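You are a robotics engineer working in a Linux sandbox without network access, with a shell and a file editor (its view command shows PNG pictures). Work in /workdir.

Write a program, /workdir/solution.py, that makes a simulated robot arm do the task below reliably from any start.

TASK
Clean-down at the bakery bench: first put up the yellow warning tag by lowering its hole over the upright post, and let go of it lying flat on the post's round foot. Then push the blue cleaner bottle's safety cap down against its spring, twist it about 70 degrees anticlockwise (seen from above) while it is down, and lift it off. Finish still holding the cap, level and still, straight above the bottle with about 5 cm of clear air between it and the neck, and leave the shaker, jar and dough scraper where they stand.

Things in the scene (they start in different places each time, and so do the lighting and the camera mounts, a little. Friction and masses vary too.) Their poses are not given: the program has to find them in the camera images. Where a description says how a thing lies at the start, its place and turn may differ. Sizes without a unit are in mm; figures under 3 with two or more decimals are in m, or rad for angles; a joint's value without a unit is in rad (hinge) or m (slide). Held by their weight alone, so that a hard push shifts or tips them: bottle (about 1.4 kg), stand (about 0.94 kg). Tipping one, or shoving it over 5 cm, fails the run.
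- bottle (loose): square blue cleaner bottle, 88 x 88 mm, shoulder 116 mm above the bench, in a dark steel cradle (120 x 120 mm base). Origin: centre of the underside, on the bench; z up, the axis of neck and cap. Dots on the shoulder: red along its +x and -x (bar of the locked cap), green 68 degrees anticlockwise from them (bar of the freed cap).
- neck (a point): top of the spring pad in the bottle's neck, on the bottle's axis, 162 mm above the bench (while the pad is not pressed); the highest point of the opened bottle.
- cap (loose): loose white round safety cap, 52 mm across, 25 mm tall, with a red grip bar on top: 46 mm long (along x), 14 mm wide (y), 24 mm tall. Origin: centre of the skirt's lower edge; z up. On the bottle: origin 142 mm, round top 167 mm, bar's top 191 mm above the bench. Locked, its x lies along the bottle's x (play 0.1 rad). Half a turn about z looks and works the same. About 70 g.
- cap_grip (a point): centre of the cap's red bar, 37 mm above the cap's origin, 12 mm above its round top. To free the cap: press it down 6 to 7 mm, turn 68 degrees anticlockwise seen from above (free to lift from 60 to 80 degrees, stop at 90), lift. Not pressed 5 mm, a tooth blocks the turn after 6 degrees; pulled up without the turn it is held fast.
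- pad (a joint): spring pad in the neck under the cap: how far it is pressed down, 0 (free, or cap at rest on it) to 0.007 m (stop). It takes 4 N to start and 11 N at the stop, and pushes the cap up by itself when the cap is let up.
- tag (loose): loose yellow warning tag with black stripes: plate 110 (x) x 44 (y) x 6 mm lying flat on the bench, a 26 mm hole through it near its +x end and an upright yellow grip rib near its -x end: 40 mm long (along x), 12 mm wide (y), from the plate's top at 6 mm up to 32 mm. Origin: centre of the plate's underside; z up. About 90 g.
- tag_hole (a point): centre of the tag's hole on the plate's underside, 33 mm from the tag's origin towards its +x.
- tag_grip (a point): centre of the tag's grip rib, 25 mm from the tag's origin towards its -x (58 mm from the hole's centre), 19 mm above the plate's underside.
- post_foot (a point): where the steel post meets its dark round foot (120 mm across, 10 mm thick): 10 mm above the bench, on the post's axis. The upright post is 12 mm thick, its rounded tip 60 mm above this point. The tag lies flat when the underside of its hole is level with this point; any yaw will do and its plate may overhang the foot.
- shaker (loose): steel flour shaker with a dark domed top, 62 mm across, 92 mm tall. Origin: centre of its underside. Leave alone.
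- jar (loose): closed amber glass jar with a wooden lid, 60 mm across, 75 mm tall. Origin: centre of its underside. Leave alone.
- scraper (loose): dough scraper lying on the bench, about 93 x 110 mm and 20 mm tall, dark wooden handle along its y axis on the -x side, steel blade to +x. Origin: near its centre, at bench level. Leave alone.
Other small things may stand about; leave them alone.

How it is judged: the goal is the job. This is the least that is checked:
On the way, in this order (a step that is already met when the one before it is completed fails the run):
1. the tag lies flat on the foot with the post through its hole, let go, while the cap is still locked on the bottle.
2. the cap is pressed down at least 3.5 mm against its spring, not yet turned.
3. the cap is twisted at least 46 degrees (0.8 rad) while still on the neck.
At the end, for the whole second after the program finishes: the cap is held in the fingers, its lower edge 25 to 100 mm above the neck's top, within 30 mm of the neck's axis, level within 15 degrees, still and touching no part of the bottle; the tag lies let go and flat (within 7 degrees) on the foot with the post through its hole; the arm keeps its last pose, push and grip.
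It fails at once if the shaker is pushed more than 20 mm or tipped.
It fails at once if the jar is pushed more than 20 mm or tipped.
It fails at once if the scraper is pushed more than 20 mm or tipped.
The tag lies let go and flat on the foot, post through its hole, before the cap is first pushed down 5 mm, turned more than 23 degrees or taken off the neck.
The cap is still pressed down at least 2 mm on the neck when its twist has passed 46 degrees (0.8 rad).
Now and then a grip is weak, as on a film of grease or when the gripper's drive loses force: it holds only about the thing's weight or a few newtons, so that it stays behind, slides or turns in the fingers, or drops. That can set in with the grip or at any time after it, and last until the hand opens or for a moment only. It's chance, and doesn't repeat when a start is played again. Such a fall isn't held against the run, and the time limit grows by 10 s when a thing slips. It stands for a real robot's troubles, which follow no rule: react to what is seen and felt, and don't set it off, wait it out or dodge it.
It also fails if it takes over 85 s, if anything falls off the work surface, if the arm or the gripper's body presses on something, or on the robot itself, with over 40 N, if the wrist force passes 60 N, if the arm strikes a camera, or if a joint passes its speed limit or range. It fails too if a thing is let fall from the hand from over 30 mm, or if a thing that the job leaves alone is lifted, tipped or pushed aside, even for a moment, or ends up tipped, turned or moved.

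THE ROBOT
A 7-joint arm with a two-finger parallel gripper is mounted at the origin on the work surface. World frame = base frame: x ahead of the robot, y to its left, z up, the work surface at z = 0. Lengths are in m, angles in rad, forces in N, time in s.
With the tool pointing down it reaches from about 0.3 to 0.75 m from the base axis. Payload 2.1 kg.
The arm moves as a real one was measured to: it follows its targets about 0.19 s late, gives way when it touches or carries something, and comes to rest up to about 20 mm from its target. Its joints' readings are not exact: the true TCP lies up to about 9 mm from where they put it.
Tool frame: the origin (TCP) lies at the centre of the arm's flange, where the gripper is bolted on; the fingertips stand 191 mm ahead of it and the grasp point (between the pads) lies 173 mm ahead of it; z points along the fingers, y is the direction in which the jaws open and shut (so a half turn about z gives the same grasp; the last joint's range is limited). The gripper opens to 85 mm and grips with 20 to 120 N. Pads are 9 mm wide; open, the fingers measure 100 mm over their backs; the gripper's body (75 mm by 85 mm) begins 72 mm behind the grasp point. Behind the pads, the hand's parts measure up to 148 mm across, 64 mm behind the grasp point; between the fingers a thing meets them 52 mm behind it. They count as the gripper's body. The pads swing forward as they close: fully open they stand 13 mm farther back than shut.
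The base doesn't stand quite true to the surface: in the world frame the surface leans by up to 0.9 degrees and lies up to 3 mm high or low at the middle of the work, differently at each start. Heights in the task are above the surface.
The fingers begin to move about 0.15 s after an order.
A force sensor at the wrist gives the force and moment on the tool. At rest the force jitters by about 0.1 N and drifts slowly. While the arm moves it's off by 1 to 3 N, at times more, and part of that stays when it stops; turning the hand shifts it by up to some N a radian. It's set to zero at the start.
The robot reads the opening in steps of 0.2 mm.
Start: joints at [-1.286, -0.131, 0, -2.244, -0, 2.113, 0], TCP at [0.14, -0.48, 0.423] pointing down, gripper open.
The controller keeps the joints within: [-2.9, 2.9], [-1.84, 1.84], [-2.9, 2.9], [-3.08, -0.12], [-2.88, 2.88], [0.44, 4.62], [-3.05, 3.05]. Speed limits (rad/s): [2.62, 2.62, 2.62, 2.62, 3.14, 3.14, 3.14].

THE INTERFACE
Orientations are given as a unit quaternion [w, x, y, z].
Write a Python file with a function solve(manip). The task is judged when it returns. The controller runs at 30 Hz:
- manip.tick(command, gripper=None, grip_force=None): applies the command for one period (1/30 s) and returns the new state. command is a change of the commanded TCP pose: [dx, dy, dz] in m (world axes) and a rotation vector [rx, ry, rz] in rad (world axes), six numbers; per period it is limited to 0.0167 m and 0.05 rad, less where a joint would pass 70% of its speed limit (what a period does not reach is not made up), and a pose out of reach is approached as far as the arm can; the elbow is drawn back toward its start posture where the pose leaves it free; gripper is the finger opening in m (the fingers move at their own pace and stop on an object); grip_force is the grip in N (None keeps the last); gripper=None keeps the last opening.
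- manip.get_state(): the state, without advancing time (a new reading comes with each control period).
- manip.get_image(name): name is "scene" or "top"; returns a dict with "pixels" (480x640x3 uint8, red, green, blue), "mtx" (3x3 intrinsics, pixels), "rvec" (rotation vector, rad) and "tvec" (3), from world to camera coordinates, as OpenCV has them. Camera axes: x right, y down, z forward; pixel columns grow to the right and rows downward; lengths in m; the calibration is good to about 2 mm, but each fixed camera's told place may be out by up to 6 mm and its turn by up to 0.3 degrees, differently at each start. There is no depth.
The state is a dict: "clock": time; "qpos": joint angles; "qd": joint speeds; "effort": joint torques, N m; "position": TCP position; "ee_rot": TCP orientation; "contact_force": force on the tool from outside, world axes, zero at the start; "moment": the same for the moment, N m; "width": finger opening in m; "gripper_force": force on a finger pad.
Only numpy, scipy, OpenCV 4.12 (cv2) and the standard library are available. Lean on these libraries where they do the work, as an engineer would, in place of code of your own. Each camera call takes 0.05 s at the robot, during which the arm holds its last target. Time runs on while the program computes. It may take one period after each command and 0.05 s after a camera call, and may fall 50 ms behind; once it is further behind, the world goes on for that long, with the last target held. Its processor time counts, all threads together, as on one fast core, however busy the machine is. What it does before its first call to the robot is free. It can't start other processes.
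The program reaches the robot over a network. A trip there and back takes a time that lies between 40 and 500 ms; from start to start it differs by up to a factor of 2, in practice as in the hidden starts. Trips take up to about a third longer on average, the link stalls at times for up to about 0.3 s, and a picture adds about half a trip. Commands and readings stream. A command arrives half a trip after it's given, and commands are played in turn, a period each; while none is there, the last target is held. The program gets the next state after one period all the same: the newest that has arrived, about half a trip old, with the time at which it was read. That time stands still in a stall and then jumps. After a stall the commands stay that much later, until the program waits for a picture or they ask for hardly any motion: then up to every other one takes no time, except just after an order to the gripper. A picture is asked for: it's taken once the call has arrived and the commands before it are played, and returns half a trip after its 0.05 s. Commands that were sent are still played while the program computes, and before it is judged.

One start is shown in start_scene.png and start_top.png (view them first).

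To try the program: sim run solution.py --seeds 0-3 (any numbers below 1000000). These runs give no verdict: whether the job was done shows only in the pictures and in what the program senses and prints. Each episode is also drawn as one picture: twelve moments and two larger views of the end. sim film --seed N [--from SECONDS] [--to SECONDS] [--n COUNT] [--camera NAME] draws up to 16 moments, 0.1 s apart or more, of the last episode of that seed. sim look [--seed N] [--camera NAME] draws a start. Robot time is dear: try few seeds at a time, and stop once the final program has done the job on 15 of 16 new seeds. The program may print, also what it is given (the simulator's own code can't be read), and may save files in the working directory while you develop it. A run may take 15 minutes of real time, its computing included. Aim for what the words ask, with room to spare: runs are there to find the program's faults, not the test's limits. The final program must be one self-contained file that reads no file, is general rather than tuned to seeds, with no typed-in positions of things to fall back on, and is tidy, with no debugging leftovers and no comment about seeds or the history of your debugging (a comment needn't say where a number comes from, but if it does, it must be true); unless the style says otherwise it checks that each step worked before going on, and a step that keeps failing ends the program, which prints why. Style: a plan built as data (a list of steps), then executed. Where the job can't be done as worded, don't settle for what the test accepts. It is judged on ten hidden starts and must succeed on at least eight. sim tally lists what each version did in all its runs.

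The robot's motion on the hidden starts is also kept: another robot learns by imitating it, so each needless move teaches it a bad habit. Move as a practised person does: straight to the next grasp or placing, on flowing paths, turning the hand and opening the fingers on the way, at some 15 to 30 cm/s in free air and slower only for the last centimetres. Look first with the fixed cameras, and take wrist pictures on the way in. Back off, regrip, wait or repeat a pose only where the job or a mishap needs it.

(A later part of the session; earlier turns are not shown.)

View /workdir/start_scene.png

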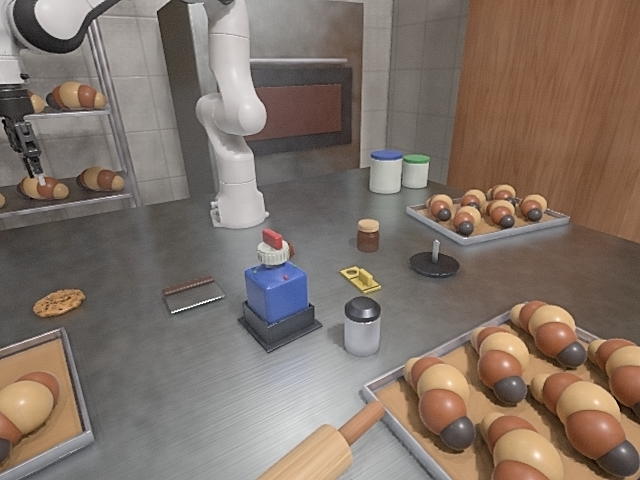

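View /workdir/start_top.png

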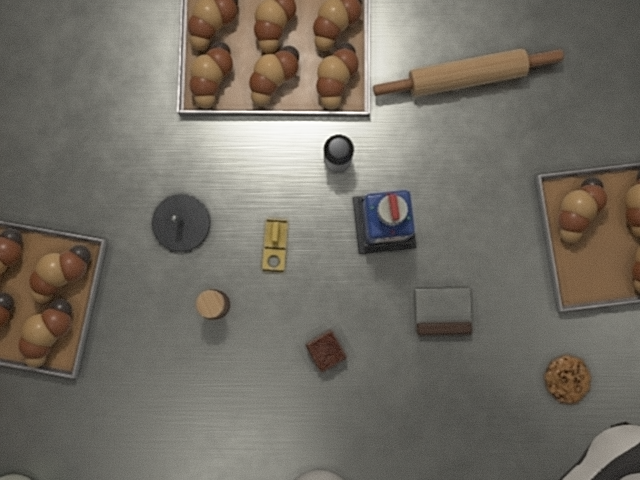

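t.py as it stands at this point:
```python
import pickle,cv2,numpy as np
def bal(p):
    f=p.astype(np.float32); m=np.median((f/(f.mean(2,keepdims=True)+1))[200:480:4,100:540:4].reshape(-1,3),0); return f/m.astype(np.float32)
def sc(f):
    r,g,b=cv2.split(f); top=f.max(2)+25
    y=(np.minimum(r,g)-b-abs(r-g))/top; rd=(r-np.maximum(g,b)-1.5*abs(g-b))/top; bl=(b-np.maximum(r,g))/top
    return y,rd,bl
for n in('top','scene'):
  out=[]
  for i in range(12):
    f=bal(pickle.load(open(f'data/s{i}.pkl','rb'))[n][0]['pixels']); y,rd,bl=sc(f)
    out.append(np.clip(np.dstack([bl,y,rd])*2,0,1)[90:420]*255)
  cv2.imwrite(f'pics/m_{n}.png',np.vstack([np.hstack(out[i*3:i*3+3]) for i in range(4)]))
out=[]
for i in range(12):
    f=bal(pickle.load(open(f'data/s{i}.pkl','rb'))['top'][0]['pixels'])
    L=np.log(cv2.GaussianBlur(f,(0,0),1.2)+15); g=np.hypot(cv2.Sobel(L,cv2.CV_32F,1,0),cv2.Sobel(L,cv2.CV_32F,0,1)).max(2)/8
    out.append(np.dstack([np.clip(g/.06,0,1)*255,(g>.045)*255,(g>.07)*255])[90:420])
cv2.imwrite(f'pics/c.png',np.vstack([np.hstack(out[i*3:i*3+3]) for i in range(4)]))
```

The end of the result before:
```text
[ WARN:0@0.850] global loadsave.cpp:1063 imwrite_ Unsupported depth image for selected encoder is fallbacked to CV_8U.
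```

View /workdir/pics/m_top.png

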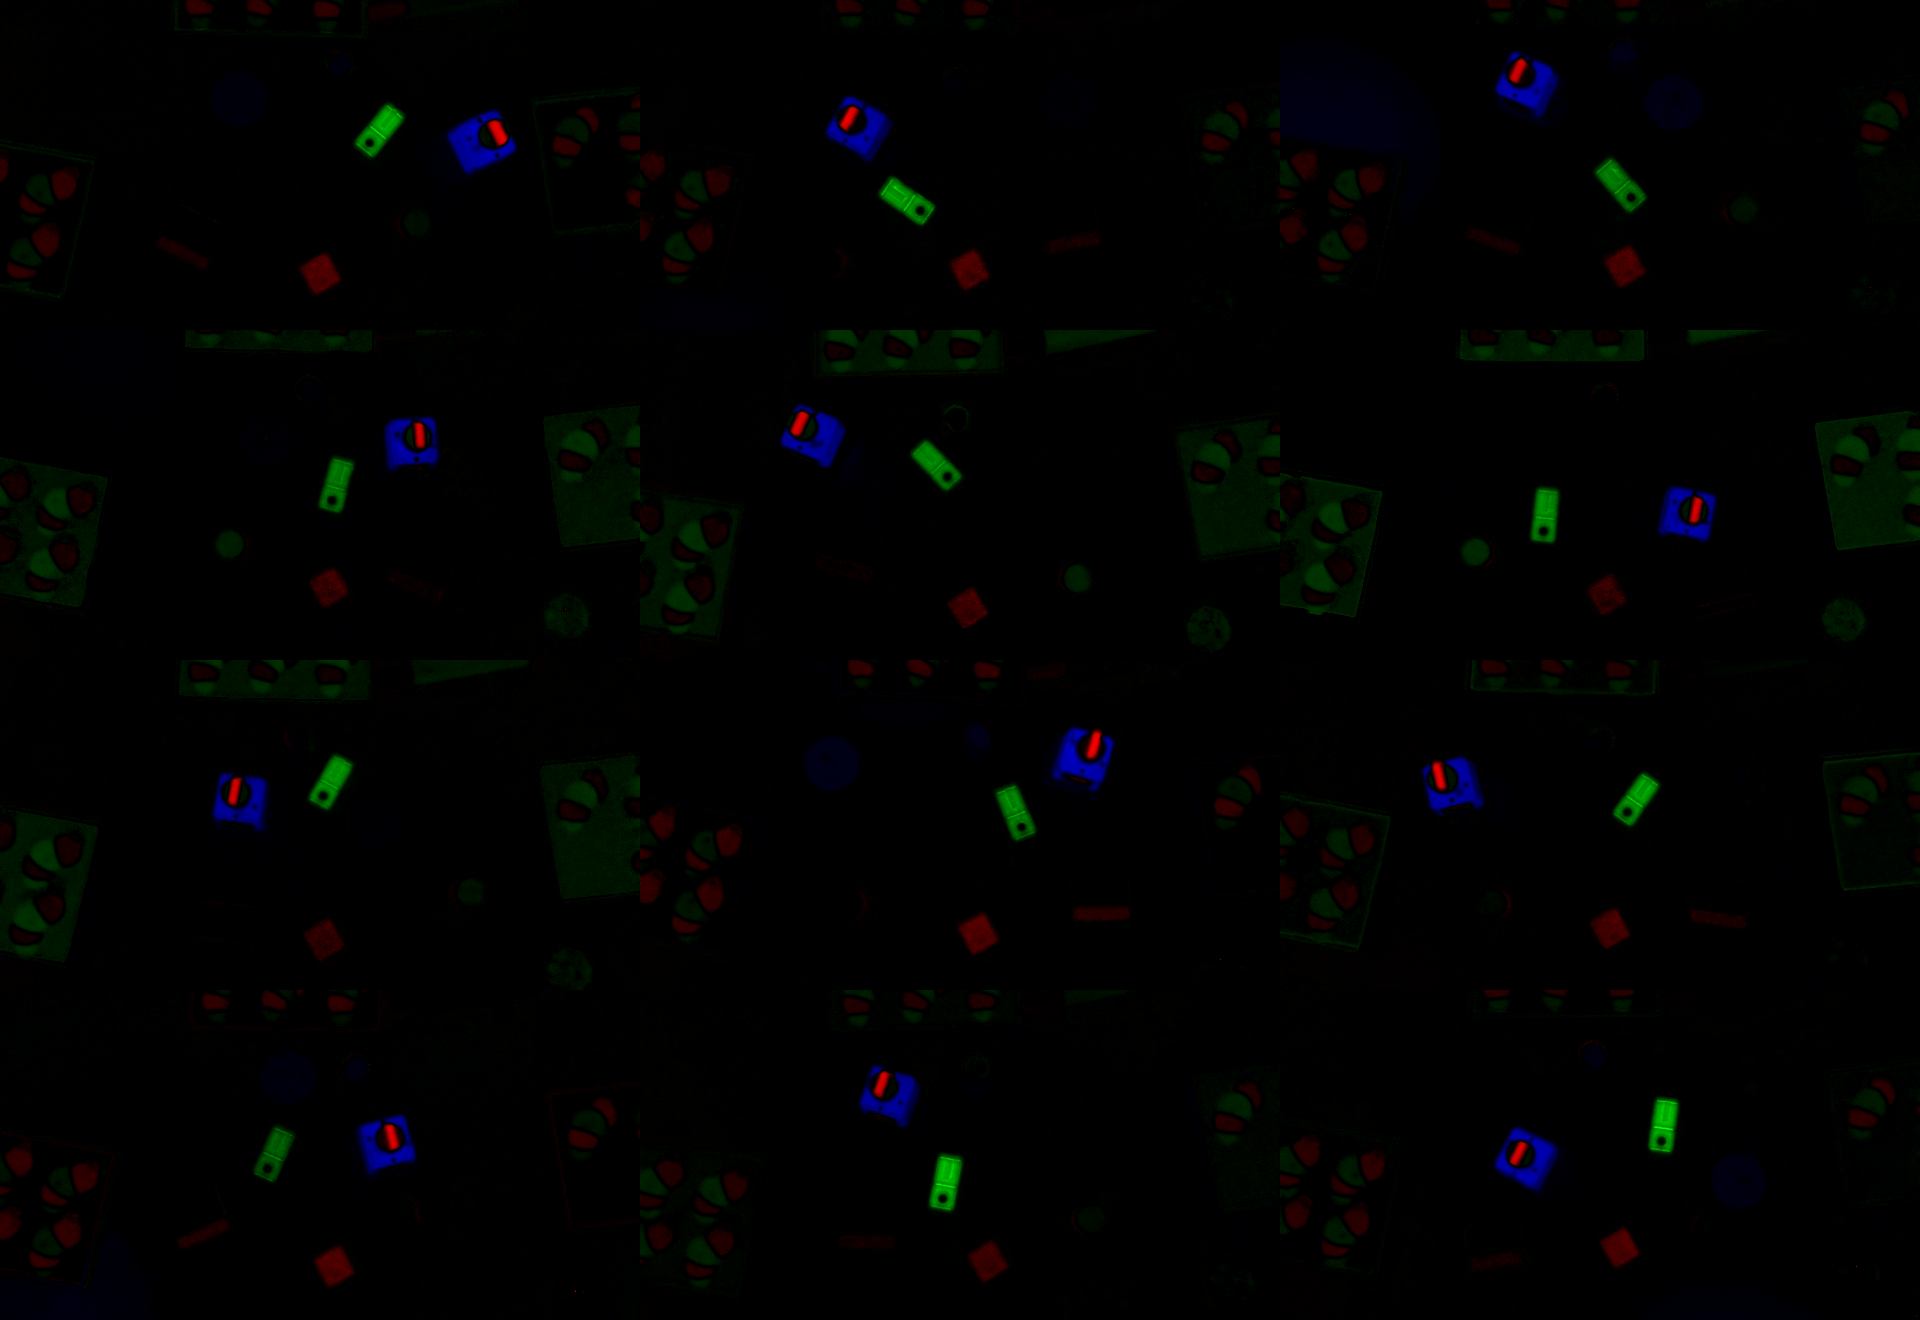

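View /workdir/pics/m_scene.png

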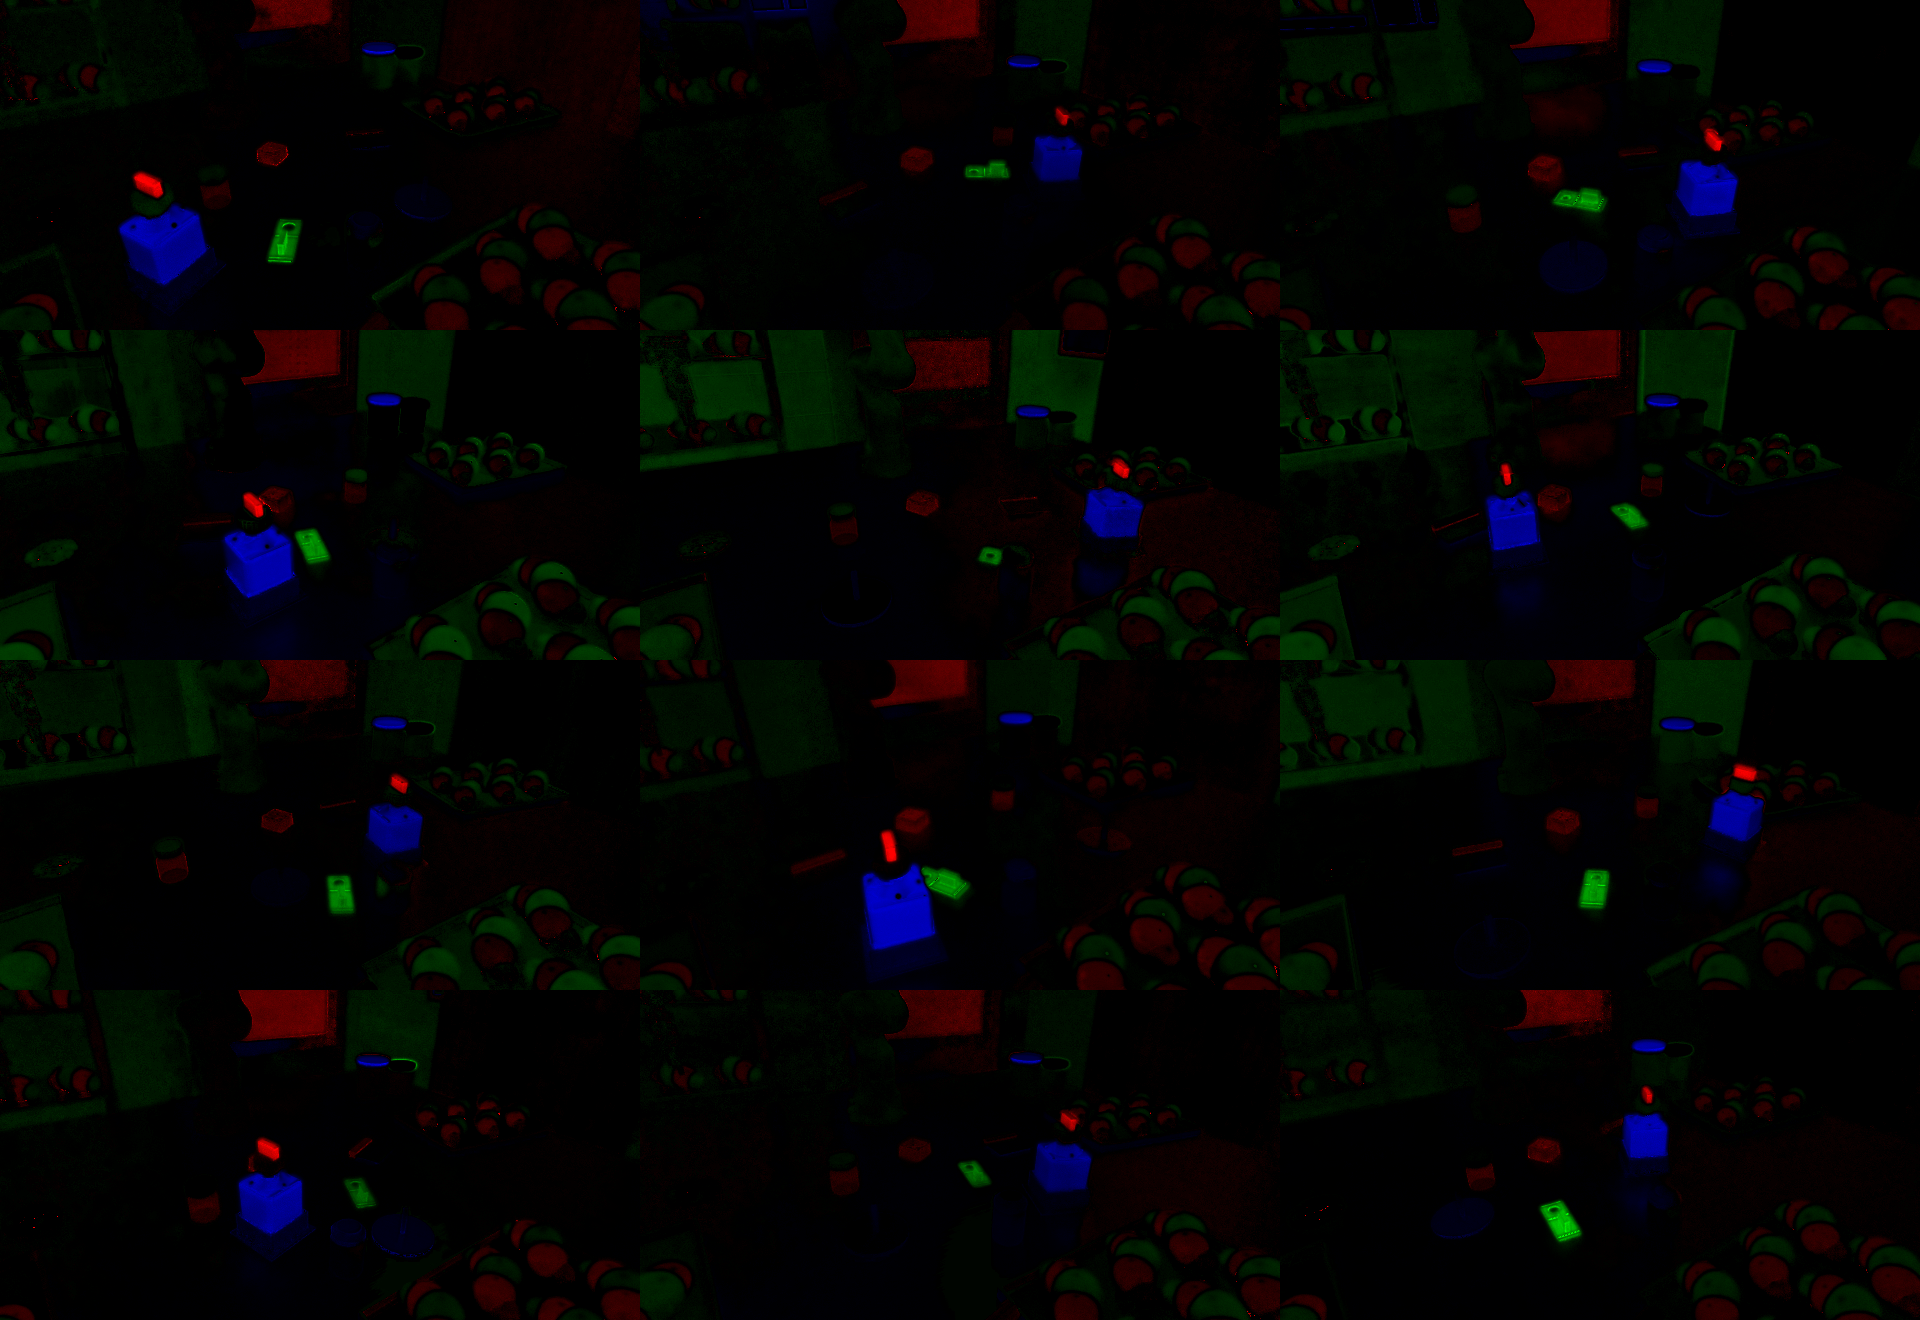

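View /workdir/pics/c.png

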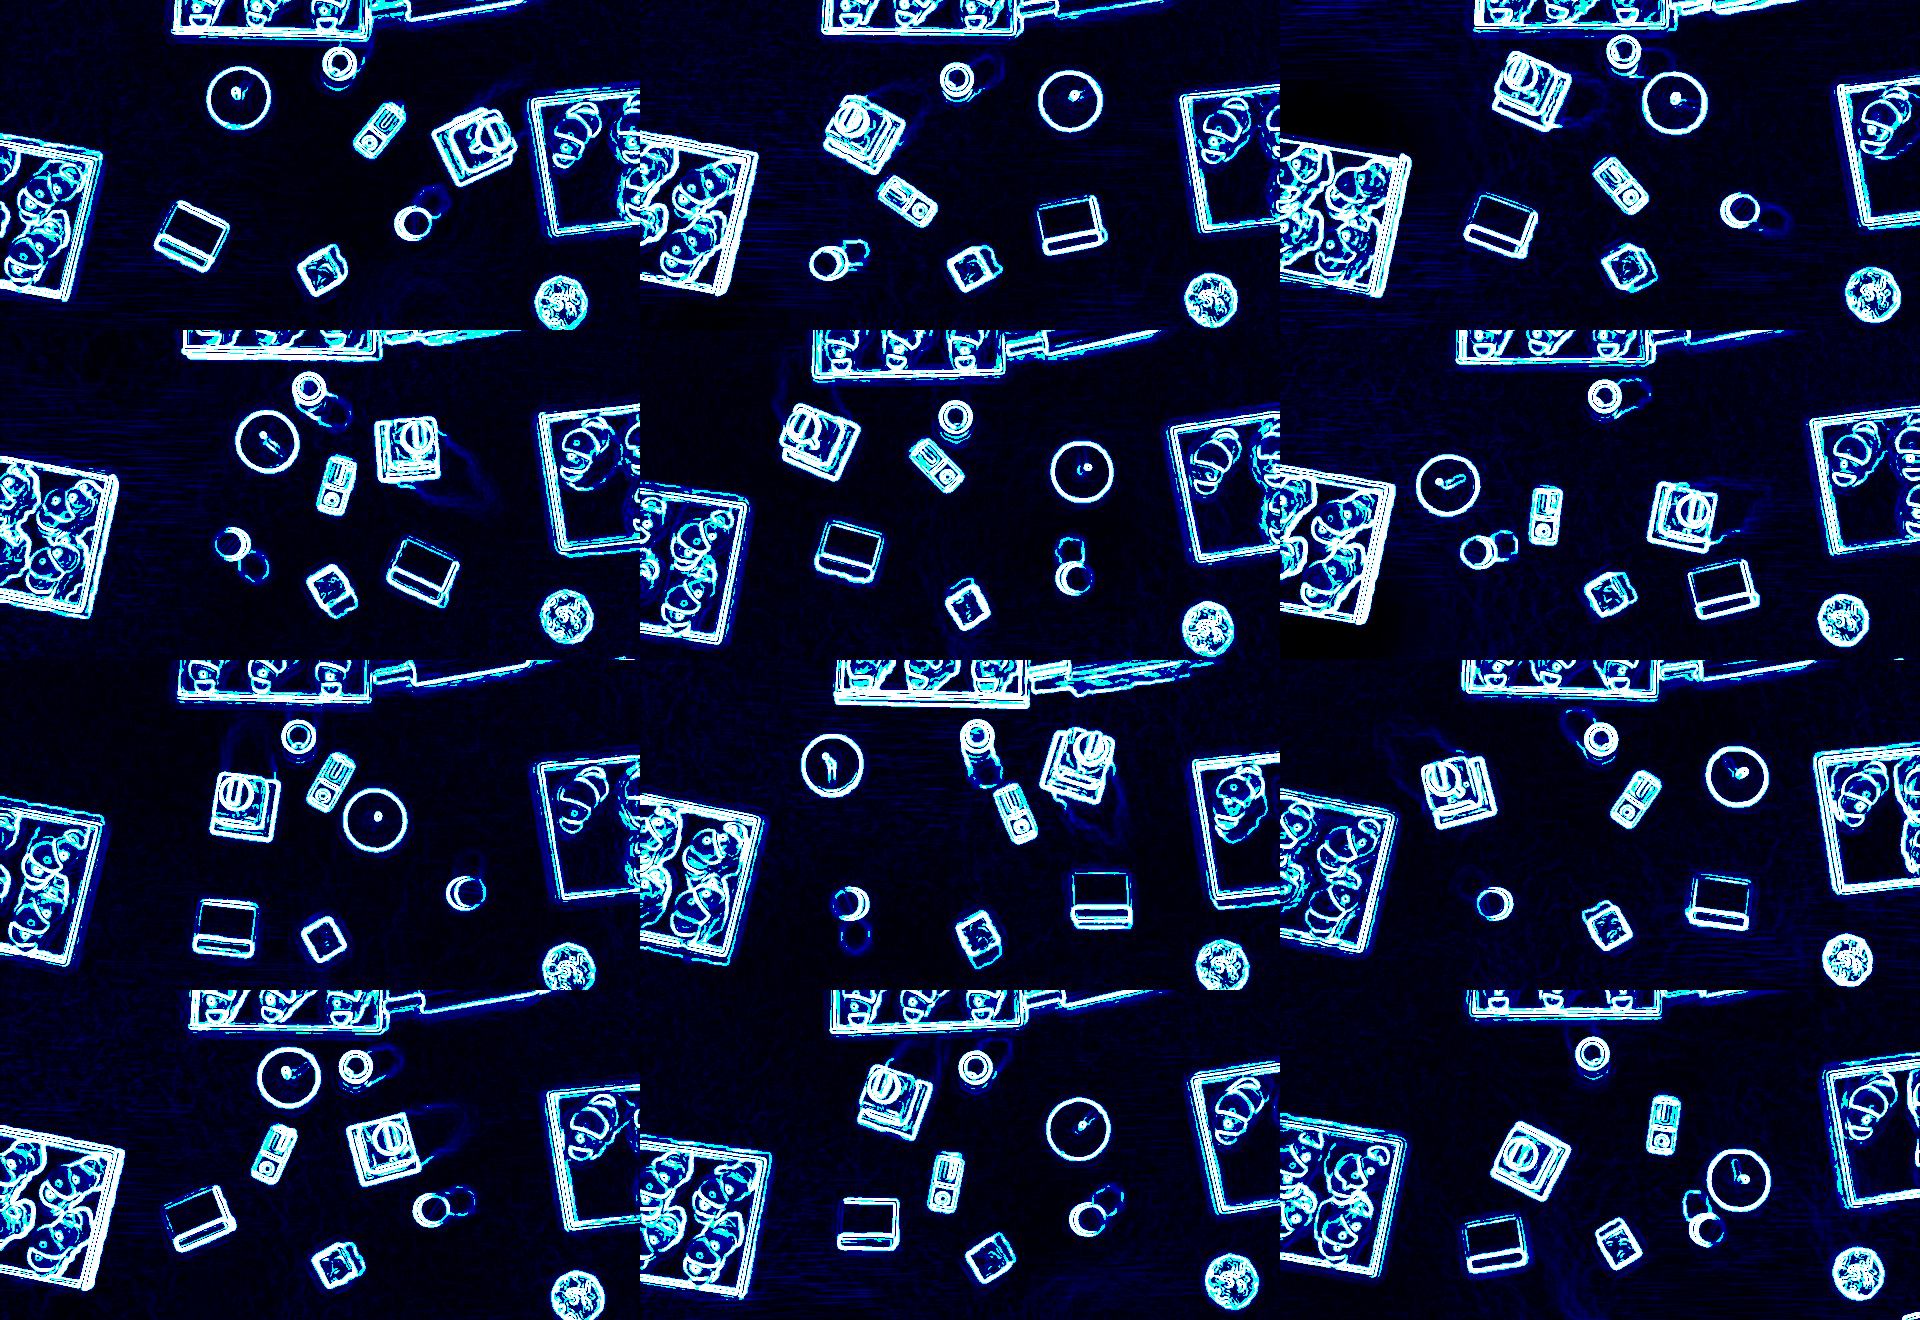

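```bash
cd /workdir; cat > solution.py <<'E'
"""Bakery clean-down: put the warning tag on its post, then take the safety cap off the bottle.

View   finds shapes in one picture by matching drawings of them.
World  is a Kalman filter over the things' places and the errors of cameras, joints and bench.
Arm    follows fingertip poses, making up for the arm's sag and joint friction.
Job    holds the steps; PLAN lists them, and solve() works through the list.

A "goal" is (x, y, z, yaw) of the point between the fingertips, with the hand pointing down.
"""
from collections import Counter, deque, namedtuple
from functools import lru_cache

import cv2
import numpy as np
from scipy.interpolate import BPoly
from scipy.optimize import approx_fprime, least_squares, minimize_scalar
from scipy.spatial.transform import Rotation

cv2.setNumThreads(1)

DT = 1 / 30
UP = np.array([0.0, 0.0, 1.0])

# The things, in m.
PLATE_TOP, RIB_TOP, RIB_WIDTH, HOLE_X = 0.006, 0.032, 0.012, 0.033
TAG_GRIP_X = -0.019  # on the rib, towards the tag's centre of mass
FOOT_RADIUS, FOOT_TOP, POST_TOP = 0.060, 0.010, 0.070
SHOULDER, NECK_TOP, CAP_SEAT = 0.116, 0.162, 0.142
CAP_TOP, BAR_TOP, BAR_WIDTH = 0.025, 0.049, 0.014  # heights above the cap's lower edge
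CAP_TRAVEL = 0.007
BYSTANDER_TOP = 0.095

# How the job is done.
OPENING = 0.030
GRIP_FORCE = 60.0
TIP_GAP = 0.002  # fingertips above the plate or the cap's round top while gripping
HOVER = 0.014  # clear air before a final approach
TRAVEL_SPEED, APPROACH_SPEED, TOUCH_SPEED = 0.28, 0.08, 0.025
TOUCH_FORCE, PRESS_FORCE, PULL_LIMIT = 2.5, 15.0, 4.5
TWIST = np.radians(69.5)
AIR_GAP = 0.050
MAX_TRIES = 4

# The arm: modified Denavit-Hartenberg rows (a, d, alpha) and its behaviour in free air.
LINKS = [(0, 0.333, 0), (0, 0, -np.pi / 2), (0, 0.316, np.pi / 2), (0.0825, 0, np.pi / 2),
         (-0.0825, 0.384, -np.pi / 2), (0, 0, np.pi / 2), (0.088, 0.107, np.pi / 2)]
START_JOINTS = np.array([-1.286, -0.131, 0, -2.244, 0, 2.113, 0])
FINGER_LENGTH = 0.191
JOINT_STIFFNESS = np.diag([40.0, 30, 50, 25, 35, 25, 10])
TOOL_STIFFNESS = np.diag([400.0, 400, 400, 15, 15, 15])
SAG_TORQUE = np.array([-0.41, -1.80, 0.58, 1.28, -0.12, -0.05, 0.03])
FRICTION_TORQUE = np.array([0.88, 1.15, 0.82, 0.98, 0.81, 0.70, 0.51])
ELBOW_RETURN = 0.024  # per period
# The dark round cover on the wrist, in the flange's frame with the last joint at zero.
COVER_CENTRE, COVER_TILT, COVER_RADIUS = np.array([-0.003, 0.0, -0.190]), 0.25, 0.034


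class Mishap(Exception):
    """A step did not do what it should."""


# ---------------------------------------------------------------- geometry

def wrap(angle, period=2 * np.pi):
    return (angle + period / 2) % period - period / 2


def frame(position=(0, 0, 0), yaw=0.0, pitch=0.0):
    cy, sy, cp, sp = np.cos(yaw), np.sin(yaw), np.cos(pitch), np.sin(pitch)
    return np.array([[cy * cp, -sy, cy * sp, position[0]], [sy * cp, cy, sy * sp, position[1]],
                     [-sp, 0, cp, position[2]], [0, 0, 0, 1]])


def apply(pose, points):
    return np.asarray(points) @ pose[:3, :3].T + pose[:3, 3]


def yaw_of(pose):
    return np.arctan2(pose[1, 0], pose[0, 0])


def box(length, width, low, high, x=0.0, y=0.0):
    return np.array([(x + i * length / 2, y + j * width / 2, z)
                     for i in (-1, 1) for j in (-1, 1) for z in (low, high)])


def ring(radius, z, x=0.0, count=24):
    angle = np.linspace(0, 2 * np.pi, count, endpoint=False)
    return np.c_[x + radius * np.cos(angle), radius * np.sin(angle), np.full(count, z)]


def joint_frames(joints):
    pose, poses = np.eye(4), []
    for (a, d, alpha), angle in zip(LINKS, joints):
        ca, sa, c, s = np.cos(alpha), np.sin(alpha), np.cos(angle), np.sin(angle)
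        pose = pose @ np.array([[c, -s, 0, a], [s * ca, c * ca, -sa, -d * sa],
                                [s * sa, c * sa, ca, d * ca], [0, 0, 0, 1]])
        poses.append(pose)
    return np.array(poses)


FLANGE_TO_HAND = frame((0, 0, FINGER_LENGTH)) @ np.diag([1.0, -1, -1, 1])


def hand_pose(joints):
    """Frame between the fingertips, its z axis pointing back up the hand."""
    return joint_frames(joints)[-1] @ FLANGE_TO_HAND


def cover_pose(joints):
    return joint_frames(np.r_[joints[:6], 0])[-1] @ frame(COVER_CENTRE, pitch=COVER_TILT)


def jacobian(frames, point):
    axes = frames[:, :3, 2]
    return np.vstack([np.cross(axes, point - frames[:, :3, 3]).T, axes.T])


def pose_error(wanted, actual):
    turn = cv2.Rodrigues(wanted[:3, :3] @ actual[:3, :3].T)[0].ravel()
    return np.r_[wanted[:3, 3] - actual[:3, 3], turn]


# ---------------------------------------------------------------- seeing

# parts: convex solids painted in order, each with 1 where it has the colour and 0 where not.
Shape = namedtuple("Shape", "colour parts centre")
Match = namedtuple("Match", "quality pixel")

TAG = Shape("yellow", [(box(0.110, 0.044, 0, PLATE_TOP), 1), (ring(0.012, 0.003, HOLE_X), 0),
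                       (box(0.040, RIB_WIDTH, PLATE_TOP, RIB_TOP, -0.025), 1)], (0, 0, 0.005))
CAP_BODY = np.vstack([ring(0.026, 0), ring(0.026, CAP_TOP)])
BAR = box(0.046, BAR_WIDTH, CAP_TOP, BAR_TOP)
CAP = Shape("red", [(BAR, 1)], (0, 0, 0.037))
BOTTLE = Shape("blue", [(box(0.088, 0.088, SHOULDER - 0.03, SHOULDER), 1),
                        (CAP_BODY + CAP_SEAT * UP, 0), (BAR + CAP_SEAT * UP, 0)], (0, 0, SHOULDER))
FOOT = Shape("dark", [(ring(FOOT_RADIUS, FOOT_TOP, count=72), 1)], (0, 0, FOOT_TOP))
COVER = Shape("dark", [(ring(COVER_RADIUS, 0, count=72), 1)], (0, 0, 0))


def project(camera, error, points):
    """Pixels of world points; error is the camera's shift and turn from its told place."""
    rotation, offset, matrix = camera
    local = (np.asarray(points) - error[:3]) @ rotation.T + offset
    image = (local + np.cross(error[3:], local)) @ matrix.T
    return image[..., :2] / image[..., 2:]


def parabola_peak(before, top, after):
    return 0.5 * (before - after) / np.minimum(before - 2 * top + after, -1e-9)


class View:
    """One picture, with its camera."""

    def __init__(self, name, picture, error):
        self.name, self.error = name, error
        self.camera = (cv2.Rodrigues(np.asarray(picture["rvec"], float))[0],
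                       np.ravel(picture["tvec"]), np.asarray(picture["mtx"]))
        self.eye = error[:3] - self.camera[0].T @ self.camera[1]
        pixels = picture["pixels"].astype(np.float32)
        bench = pixels[200::8, 100:540:8].reshape(-1, 3) + 1
        self.rgb = pixels / np.median(bench / bench.mean(1, keepdims=True), axis=0)
        self.score = lru_cache(maxsize=None)(self._score)

    def _score(self, colour):
        """How much each pixel has the colour."""
        r, g, b = cv2.split(self.rgb)
        if colour == "dark":
            return -(r + g + b) / 3
        if colour == "yellow":
            chroma = np.minimum(r, g) - b - abs(r - g)
        elif colour == "red":
            chroma = r - np.maximum(g, b) - 1.5 * abs(g - b)
        else:
            chroma = b - np.maximum(r, g)
        brightness = cv2.GaussianBlur(np.maximum(np.maximum(r, g), b), (0, 0), 1.2)
        return np.maximum(chroma / (brightness + 25), 0)

    def project(self, points):
        return project(self.camera, self.error, points)

    def at_height(self, pixel, z):
        rotation, _, matrix = self.camera
        ray = np.linalg.solve(matrix, np.r_[pixel, 1])
        ray = rotation.T @ (ray - np.cross(self.error[3:], ray))
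        return self.eye + ray * (z - self.eye[2]) / ray[2]

    def match(self, shape, pose, reach):
        """Where, within reach pixels, a drawing of the shape at this pose fits best."""
        fine, margin = 4, 6
        outlines = [self.project(apply(pose, points)) for points, _ in shape.parts]
        corners = np.vstack(outlines)
        low = np.floor(corners.min(0)) - margin
        size = (np.ceil(corners.max(0)) + margin - low).astype(int)
        drawing = np.zeros(size[::-1] * fine, np.float32)
        for outline, (_, value) in zip(outlines, shape.parts):
            polygon = np.round(((outline - low + 0.5) * fine - 0.5) * 16).astype(np.int32)
            cv2.fillConvexPoly(drawing, cv2.convexHull(polygon), value, shift=4)
        drawing = cv2.resize(drawing, size, interpolation=cv2.INTER_AREA)
        drawing = cv2.GaussianBlur(drawing, (0, 0), 1.2)
        window = cv2.getRectSubPix(self.score(shape.colour), size + 2 * reach, low + (size - 1) / 2)
        fit = cv2.matchTemplate(window, drawing, cv2.TM_CCOEFF_NORMED)
        inner = fit[1:-1, 1:-1]
        row, column = np.add(np.unravel_index(inner.argmax(), inner.shape), 1)
        within = np.clip([parabola_peak(*fit[row, column - 1:column + 2]),
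                          parabola_peak(*fit[row - 1:row + 2, column])], -1, 1)
        shift = np.array([column, row]) - reach + within
        return Match(float(fit[row, column]), self.project(apply(pose, shape.centre)) + shift)

    def match_turning(self, shape, pose_at, angles, reach):
        """The best match over evenly spaced angles, refined between them: (angle, match)."""
        def misfit(angle):
            return -self.match(shape, pose_at(angle), reach).quality

        step = angles[1] - angles[0]
        rough = min(angles, key=misfit)
        near = rough + np.linspace(-step, step, 9) * 0.7
        curve = np.poly1d(np.polyfit(near, [misfit(angle) for angle in near], 2))
        angle = minimize_scalar(curve, bounds=(near[0], near[-1]), method="bounded").x
        return angle, self.match(shape, pose_at(angle), reach)

    def match_rim(self, shape, pose, reach):
        """Find a dark disc, then fit its rim; quality is the share of the rim that agrees."""
        centre = self.match(shape, pose, reach).pixel
        drawn = self.project(apply(pose, shape.centre))
        rim = self.project(apply(pose, shape.parts[0][0])) - drawn
        outward = rim / np.linalg.norm(rim, axis=1, keepdims=True)
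        across = np.arange(-4, 4.1, 0.5)
        samples = (centre + rim[:, None] + across[:, None] * outward[:, None]).astype(np.float32)
        smooth = cv2.GaussianBlur(self.score("dark"), (0, 0), 0.8)
        slope = -np.gradient(cv2.remap(smooth, samples, None, cv2.INTER_LINEAR), axis=1)
        rays, peak = np.arange(len(rim)), slope[:, 1:-1].argmax(1) + 1
        within = parabola_peak(*(slope[rays, peak + k] for k in (-1, 0, 1)))
        edge = across[peak] + 0.5 * np.clip(within, -1, 1)
        design = np.c_[outward, np.ones(len(rim))]
        fit = least_squares(lambda x: design @ x - edge, np.zeros(3), lambda x: design,
                            loss="cauchy", f_scale=0.3)
        return Match(np.mean(abs(fit.fun) < 0.8), centre + fit.x[:2])

    def search(self, shape, height, threshold, period):
        """Look all over the bench for an upright shape whose origin is at this height."""
        score = self.score(shape.colour)
        _, _, stats, centres = cv2.connectedComponentsWithStats((score > threshold).astype(np.uint8))
        lift = shape.centre[2]
        best = (Match(0.0, None), None)
        for blob in 1 + np.argsort(-stats[1:, cv2.CC_STAT_AREA])[:4]:
            place = self.at_height(centres[blob], height + lift) - lift * UP
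            if stats[blob, cv2.CC_STAT_AREA] < 40 or not 0.25 < np.hypot(*place[:2]) < 0.8:
                continue
            yaw, match = self.match_turning(shape, lambda angle: frame(place, angle),
                                            np.arange(0, period, np.pi / 12), reach=8)
            if match.quality > best[0].quality:
                place = self.at_height(match.pixel, height + lift) - lift * UP
                best = (match, frame(place, yaw))
        return best


class World:
    """Kalman filter over everything that is not known exactly. Methods take a trial state x."""

    SPREAD = {"top": [0.003] * 3 + [0.0025] * 3, "scene": [0.003] * 3 + [0.0025] * 3,
              "joints": [0.004] * 7, "bench": [0.002, 0.008, 0.008],
              "tag": [0.05] * 2, "post": [0.05] * 2, "cap": [0.05] * 2, "slip": [0.0007] * 3}
    BENCH_MIDDLE = np.array([0.5, 0.0])

    def __init__(self):
        ends = np.cumsum([len(spread) for spread in self.SPREAD.values()])
        self.part = {name: slice(end - len(spread), end)
                     for (name, spread), end in zip(self.SPREAD.items(), ends)}
        self.x = np.zeros(ends[-1])
        self.covariance = np.diag(np.concatenate(list(self.SPREAD.values())) ** 2)

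    def get(self, name, x=None):
        return (self.x if x is None else x)[self.part[name]]

    def restart(self, name, value, spread=None):
        """Forget what was known about one part."""
        part = self.part[name]
        self.x[part] = value
        self.covariance[part, :] = self.covariance[:, part] = 0
        self.covariance[part, part] = np.diag(np.square(spread or self.SPREAD[name]))

    def bench_height(self, xy, x=None):
        bench = self.get("bench", x)
        return bench[0] + bench[1:] @ (xy - self.BENCH_MIDDLE)

    def point(self, name, height, x=None):
        """The point on a thing's upright axis at this height above the bench."""
        xy = self.get(name, x)
        return np.r_[xy - height * self.get("bench", x)[1:], self.bench_height(xy, x) + height]

    def hand(self, joints, x=None):
        return hand_pose(joints + self.get("joints", x))

    def observe(self, predict, measured, noise):
        """Take in a measurement unless it is implausible; says whether it was taken."""
        surprise = np.atleast_1d(measured - predict(self.x))
        slope = np.atleast_2d(approx_fprime(self.x, predict, 1e-6))
        spread = slope @ self.covariance @ slope.T + noise ** 2 * np.eye(len(surprise))
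        if surprise @ np.linalg.solve(spread, surprise) > 4.0 ** 2:
            return False
        gain = self.covariance @ slope.T @ np.linalg.inv(spread)
        self.x = self.x + gain @ surprise
        self.covariance = self.covariance - gain @ spread @ gain.T
        return True

    def sight(self, view, point_at, pixel, noise):
        return self.observe(lambda x: project(view.camera, self.get(view.name, x), point_at(x)),
                            pixel, noise)


# ---------------------------------------------------------------- paths

def outline(length, width, z, x=0.0):
    """Points all over a level rectangle."""
    return np.array([(x + i * length / 2, j * width / 2, z)
                     for i in np.linspace(-1, 1, 5) for j in np.linspace(-1, 1, 5)])


HAND_POINTS = np.vstack([outline(0.012, 0.045, 0.0), outline(0.030, 0.075, 0.035),
                         outline(0.040, 0.130, 0.070), outline(0.085, 0.085, 0.090)])
HAND_AND_TAG_POINTS = np.vstack([HAND_POINTS,
                                 outline(0.110, 0.044, -PLATE_TOP - TIP_GAP, -TAG_GRIP_X)])


class HeightMap:
    """How high things stand on the bench, with a margin all round."""

    CELL, CORNER, CELLS, MARGIN = 0.004, np.array([0.0, -0.64]), (225, 320), 0.012

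    def __init__(self, view, tag, post, bottle):
        self.xy = np.moveaxis(np.indices(self.CELLS), 0, -1) * self.CELL + self.CORNER
        shade = np.log(cv2.GaussianBlur(view.rgb, (0, 0), 1.2) + 15)
        slope = cv2.magnitude(cv2.Sobel(shade, -1, 1, 0), cv2.Sobel(shade, -1, 0, 1)) / 8
        edges = (cv2.max(slope[..., 0], slope[..., 2]) > 0.07).astype(np.uint8)
        known = [apply(tag, box(0.130, 0.064, 0, RIB_TOP)), post + ring(FOOT_RADIUS + 0.01, 0),
                 apply(bottle, np.vstack([box(0.14, 0.14, 0, SHOULDER), CAP_BODY + 0.17 * UP]))]
        for points in known:
            cv2.fillConvexPoly(edges, cv2.convexHull(view.project(points).astype(np.int32)), 0)
        pixels = view.project(np.dstack([self.xy, np.full(self.CELLS, 0.04)])).astype(np.float32)
        clutter = cv2.remap(edges, pixels, None, cv2.INTER_NEAREST)
        distance = cv2.distanceTransform(1 - clutter, cv2.DIST_L2, 3) * self.CELL
        self.height = np.where(distance < self.MARGIN, BYSTANDER_TOP, -1.0)
        self.add(post, 0.006, POST_TOP)
        self.add(bottle[:3, 3], 0.085, 0.05)
        self.add(bottle[:3, 3], 0.062, SHOULDER)
        self.add(bottle[:3, 3], 0.026, CAP_SEAT + BAR_TOP)

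    def add(self, place, radius, top):
        covered = np.linalg.norm(self.xy - place[:2], axis=-1) < radius + self.MARGIN
        self.height[covered] = np.maximum(self.height[covered], top)

    def conflicts(self, goals, body):
        """How many points of the body come too close to something, summed over the goals."""
        points = np.vstack([apply(frame(goal, goal[3]), body) for goal in goals])
        cells = np.round((points[:, :2] - self.CORNER) / self.CELL).astype(int)
        cells = np.clip(cells, 0, np.subtract(self.CELLS, 1))
        return np.count_nonzero(points[:, 2] < self.height[cells[:, 0], cells[:, 1]] + 0.010)

    def arc(self, start, end, body, rise):
        """The lowest clear arc from start to end; it leaves at least rise straight up."""
        along = np.linspace(0, 1, 60)
        best = None
        for top in max(start[2] + rise, end[2] + 0.02) + np.arange(0, 0.16, 0.02):
            leave = np.r_[start[:2], top if rise else start[2], start[3]]
            arrive = np.r_[end[:2], top if rise else (top + end[2]) / 2 + 0.02, end[3]]
            high = np.r_[end[:2], top, end[3]]
            handles = [start, leave, leave, arrive, arrive, end] if rise else [start, high, arrive, end]
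            path = BPoly(np.array(handles)[:, None], [0, 1])(along)
            cost = self.conflicts(path[::2], body) + 50 * top
            if best is None or cost < best[0]:
                best = (cost, path)
        return best[1]


def progress(cruise_time, ramp_time):
    """From 0 to 1, a value per period: even speed with smooth start and stop."""
    ramp = np.hanning(round(ramp_time / DT) + 2)[1:-1]
    speed = np.convolve(np.ones(max(round(cruise_time / DT), 1)), ramp)
    return np.cumsum(speed) / speed.sum()


# ---------------------------------------------------------------- moving

class Arm:
    """Follows goals given in the coordinates of the arm's own joint readings."""

    def __init__(self, manip):
        self.manip = manip
        self.sent = joint_frames(START_JOINTS)[-1]
        self._read(manip.get_state())
        self.start_rotation = self.hand[:3, :3]
        self.goal = np.r_[self.hand[:3, 3], yaw_of(self.hand)]
        self.expected = self.goal.copy()
        self.under_way = deque([self.goal], maxlen=5)
        self.sliding = np.zeros(7)  # the way each joint's friction is being made up for, -1 to 1
        self.trim = np.zeros(6)
        self.opening = None
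        self.recent_forces = deque([np.zeros(3)], maxlen=8)
        self.free_air = []
        self.sensor_bias, self.force_zero = np.zeros(3), np.zeros(3)

    def _read(self, state):
        self.state, self.joints, self.width = state, np.asarray(state["qpos"]), state["width"]
        self.frames = joint_frames(self.joints)
        self.hand = self.frames[-1] @ FLANGE_TO_HAND
        self.position = self.hand[:3, 3]
        self.jacobian = jacobian(self.frames, self.position)
        self.speed = np.linalg.norm(self.jacobian[:3] @ state["qd"])

    def picture(self, name):
        picture = self.manip.get_image(name)
        self._read(self.manip.get_state())
        self.expected = self.goal.copy()
        self.under_way.extend([self.goal] * self.under_way.maxlen)
        return picture

    def set_trip_time(self, seconds):
        self.under_way = deque([self.goal], maxlen=int(np.clip(round(seconds / DT) + 2, 3, 18)))

    def _force(self, count):
        turned = (self.hand[:3, :3] - self.start_rotation) @ self.sensor_bias
        return np.mean(list(self.recent_forces)[-count:], axis=0) - turned

    @property
    def force(self):
        return self._force(3) - self.force_zero

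    def zero_force(self):
        """Call at rest in free air. Also learns the offset that turns with the hand."""
        turns, forces = (np.concatenate(part) for part in zip(*self.free_air))
        self.sensor_bias = np.linalg.solve(turns.T @ turns + np.eye(3), turns.T @ forces)
        self.force_zero = self._force(5)

    def tick(self, goal, push=0.0, in_contact=False):
        """One period towards the goal, pushing down with push newtons."""
        goal = np.array(goal)
        self.under_way.append(goal)
        self.expected += (self.under_way[0] - self.expected) * DT / 0.14
        error = pose_error(frame(self.expected, self.expected[3]), self.hand)
        change = goal - self.goal
        inverse = np.linalg.pinv(self.jacobian)
        elbow = (np.eye(7) - inverse @ self.jacobian)[:, 2] * -self.joints[2] * ELBOW_RETURN
        wanted = np.r_[change[:3], 0, 0, change[3]]
        calm = np.exp(-(np.linalg.norm(goal[:3] - self.expected[:3]) / 0.03) ** 2)
        if in_contact:
            error[:5] = 0
        self.sliding = np.clip(self.sliding + (inverse @ (wanted + 0.1 * calm * error) + elbow) / 0.0015,
                               -1, 1)
        self.trim = np.clip(self.trim + 1.5 * DT * calm * error, -TRIM_LIMIT, TRIM_LIMIT)

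        flange = jacobian(self.frames, self.frames[-1, :3, 3])
        stiffness = JOINT_STIFFNESS + flange.T @ TOOL_STIFFNESS @ flange
        torque = SAG_TORQUE + 0.9 * FRICTION_TORQUE * self.sliding - push * self.jacobian[2]
        lead = self.jacobian @ np.linalg.solve(stiffness, torque) + self.trim
        target = frame(goal[:3] + lead[:3], goal[3])
        target[:3, :3] = cv2.Rodrigues(lead[3:])[0] @ target[:3, :3]
        command = pose_error(target @ np.linalg.inv(FLANGE_TO_HAND), self.sent)
        command[:3] /= max(1, np.linalg.norm(command[:3]) / 0.016)
        command[3:] /= max(1, np.linalg.norm(command[3:]) / 0.048)
        self.sent[:3, 3] += command[:3]
        self.sent[:3, :3] = cv2.Rodrigues(command[3:])[0] @ self.sent[:3, :3]
        self.goal = goal

        order, self.opening = self.opening, None
        self._read(self.manip.tick(command, gripper=order,
                                   grip_force=None if order is None else GRIP_FORCE))
        self.recent_forces.append(np.asarray(self.state["contact_force"]))

    def follow(self, path, speed, watch=lambda: None):
        """Flow along a path of goals in free air and come to rest at its end."""
        steps = np.diff(path, axis=0)
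        times = np.r_[0, np.cumsum(np.maximum(np.linalg.norm(steps[:, :3], axis=1) / speed,
                                              abs(steps[:, 3]) / 1.1) + 1e-6)]
        for share in progress(times[-1], 0.7):
            self.tick([np.interp(share * times[-1], times, column) for column in path.T])
            self.free_air.append((self.hand[:3, :3] - self.start_rotation, self.recent_forces[-1]))
            watch()
        for _ in range(20):
            if self.speed < 0.012 and np.linalg.norm(self.expected - self.goal) < 0.004:
                break
            self.tick(self.goal)


TRIM_LIMIT = np.array([0.012] * 3 + [0.03] * 3)
E
cat > t.py <<'E'
import pickle,time,numpy as np,cv2
from solution import *
np.set_printoptions(precision=2,suppress=True,linewidth=170)
for i in range(12):
    d=pickle.load(open(f'data/s{i}.pkl','rb'));t0=time.process_time()
    o=[]
    for k in (0,1):
        v=View('top',d['top'][k],np.zeros(6))
        m,tag=v.search(TAG,0,.18,2*np.pi); mc,cap=v.search(CAP,CAP_SEAT,.3,np.pi)
        b=cap[:3,3]-CAP_SEAT*UP; yb,mb=v.match_turning(BOTTLE,lambda a:frame(b,a),yaw_of(cap)+np.radians([-8,0,8]),5)
        f=v.match(FOOT,frame((.53,0,0)),200); p=v.at_height(f.pixel,.01)*[1,1,0]; f2=v.match_rim(FOOT,frame(p),4); p=v.at_height(f2.pixel,.01)*[1,1,0]
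        print(i,np.array([m.quality,mc.quality,mb.quality,f.quality,f2.quality]),tag[:2,3]*1e3,cap[:2,3]*1e3,p[:2]*1e3,np.degrees([yaw_of(tag),wrap(yaw_of(cap),np.pi),wrap(yb,np.pi)]),(v.at_height(mb.pixel,SHOULDER)-b)[:2]*1e3)
    t1=time.process_time();H=HeightMap(v,tag,p,frame(b,yb));t2=time.process_time()
    s=View('scene',d['scene'][0],np.zeros(6))
    for sh,po in((TAG,tag),(CAP,cap),(FOOT,frame(p))):
        m=(s.match_rim if sh is FOOT else s.match)(sh,po,12); print('     scene %.2f'%m.quality,m.pixel-s.project(apply(po,sh.centre)),end='')
    print('  t',(t1-t0)/2,t2-t1)
E
OMP_NUM_THREADS=1 python3 t.py
```

```text
0 [0.98 0.96 0.89 0.96 0.82] [ 591.88 -122.74] [ 562.95 -313.26] [653.37 165.89] [142.97  25.99  26.69] [-3.49  6.3 ]
0 [0.98 0.96 0.9  0.96 0.79] [ 591.78 -122.72] [ 562.99 -313.3 ] [653.09 165.91] [142.84  26.01  26.52] [-3.52  6.2 ]
     scene 0.97 [-2.32  5.76]     scene 0.94 [-4.97  5.3 ]     scene 0.32 [ 2.23 11.  ]  t 0.152330829 0.059408611000000056
1 [0.98 0.94 0.94 0.96 0.88] [440.   117.51] [578.39 208.58] [ 651.18 -216.96] [-124.07  -28.99  -28.38] [-0.55 -1.17]
1 [0.98 0.94 0.94 0.96 0.86] [439.99 117.48] [578.39 208.58] [ 651.   -217.15] [-124.06  -29.02  -28.36] [-0.56 -1.23]
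     scene 0.96 [-1.04 -3.35]     scene 0.92 [-0.9 -4.7]     scene 0.42 [-1.78  0.64]  t 0.14090617449999998 0.04913156900000004
2 [0.98 0.92 0.91 0.92 0.6 ] [467.14  -2.75] [658.43 179.41] [ 634.33 -113.33] [-138.85  -26.19  -24.54] [ 0.53 -2.52]
2 [0.98 0.92 0.91 0.92 0.61] [467.23  -2.72] [658.53 178.71] [ 635.62 -114.89] [-138.86  -25.97  -24.8 ] [ 0.37 -1.79]
     scene 0.95 [-1.03 -1.35]     scene 0.94 [-2.84 -3.93]     scene 0.67 [ 0.27 -0.97]  t 0.12526815049999995 0.050974864000000064
3 [0.98 0.93 0.89 0.94 0.71] [511.95 -29.64] [ 585.36 -177.07] [601.32 115.7 ] [165.32   5.69   6.16] [1.64 3.09]
3 [0.98 0.93 0.9  0.94 0.71] [511.91 -29.62] [ 585.44 -177.08] [601.11 115.6 ] [165.31   5.68   6.11] [1.54 3.1 ]
     scene 0.97 [2.2  1.11]     scene 0.89 [3.42 0.21]     scene 0.47 [1.49 2.73]  t 0.13988452699999987 0.06568578400000025
4 [0.99 0.94 0.88 0.96 0.96] [595.5   47.95] [651.55 289.  ] [ 572.92 -253.49] [-137.43  -25.37  -25.86] [-3.31 -5.93]
4 [0.99 0.94 0.88 0.96 0.99] [595.65  47.96] [651.5  288.92] [ 572.86 -253.53] [-137.44  -25.34  -25.86] [-3.29 -5.87]
     scene 0.46 [-12.    -5.27]     scene 0.95 [ 0.03 -3.04]     scene 0.49 [-1.3  -0.93]  t 0.13911858349999995 0.052867549000000125
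5 [0.97 0.95 0.93 0.91 0.86] [466.95 112.92] [ 460.33 -173.52] [530.93 314.5 ] [172.2  -12.61 -13.31] [0.53 2.56]
5 [0.97 0.95 0.93 0.92 0.82] [466.81 112.83] [ 460.33 -173.79] [531.1  314.57] [171.77 -12.53 -13.21] [0.54 2.87]
     scene 0.97 [-0.99 -0.76]     scene 0.95 [-0.69  1.09]     scene 0.56 [-1.06  1.82]  t 0.1277236595000002 0.054416214999999823
6 [0.98 0.94 0.92 0.96 0.97] [621.93 -22.23] [567.62 151.88] [ 544.06 -112.6 ] [151.25  -8.89  -7.74] [-0.4  -1.22]
6 [0.98 0.94 0.92 0.96 0.96] [621.98 -22.2 ] [567.65 152.12] [ 544.08 -112.69] [151.36  -8.88  -7.71] [-0.48 -1.48]
     scene 0.96 [-0.58 -2.35]     scene 0.95 [-1.47 -2.96]     scene 0.72 [-0.53  0.11]  t 0.15681630700000015 0.07047890199999962
7 [0.98 0.97 0.91 0.93 0.71] [549.99 -84.61] [ 648.13 -213.29] [638.44 298.93] [-157.86  -14.79  -17.43] [0.78 2.52]
7 [0.97 0.97 0.91 0.93 0.71] [549.98 -84.65] [ 648.07 -213.31] [638.22 298.83] [-157.62  -14.69  -17.47] [0.85 2.52]
     scene 0.88 [ 2.5  -1.88]     scene 0.95 [ 1.98 -1.93]     scene 0.69 [ 1.89 -0.57]  t 0.18657537200000007 0.06959109499999983
8 [0.98 0.96 0.9  0.97 0.83] [569.83 -64.84] [578.4  306.13] [ 621.85 -275.45] [145.59  15.65  17.27] [-1.3  -2.83]
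8 [0.98 0.96 0.9  0.97 0.82] [569.81 -64.93] [578.41 306.06] [ 621.83 -275.47] [145.44  15.46  17.32] [-1.35 -2.76]
     scene 0.97 [2.73 2.61]     scene 0.97 [1.56 2.19]     scene 0.54 [3.22 4.97]  t 0.13181920400000013 0.05375499600000033
Traceback (most recent call last):
  File "/workdir/t.py", line 12, in <module>
    print(i,np.array([m.quality,mc.quality,mb.quality,f.quality,f2.quality]),tag[:2,3]*1e3,cap[:2,3]*1e3,p[:2]*1e3,np.degrees([yaw_of(tag),wrap(yaw_of(cap),np.pi),wrap(yb,np.pi)]),(v.at_height(mb.pixel,SHOULDER)-b)[:2]*1e3)
                                                                             ~~~^^^^^^
TypeError: 'NoneType' object is not subscriptable
```

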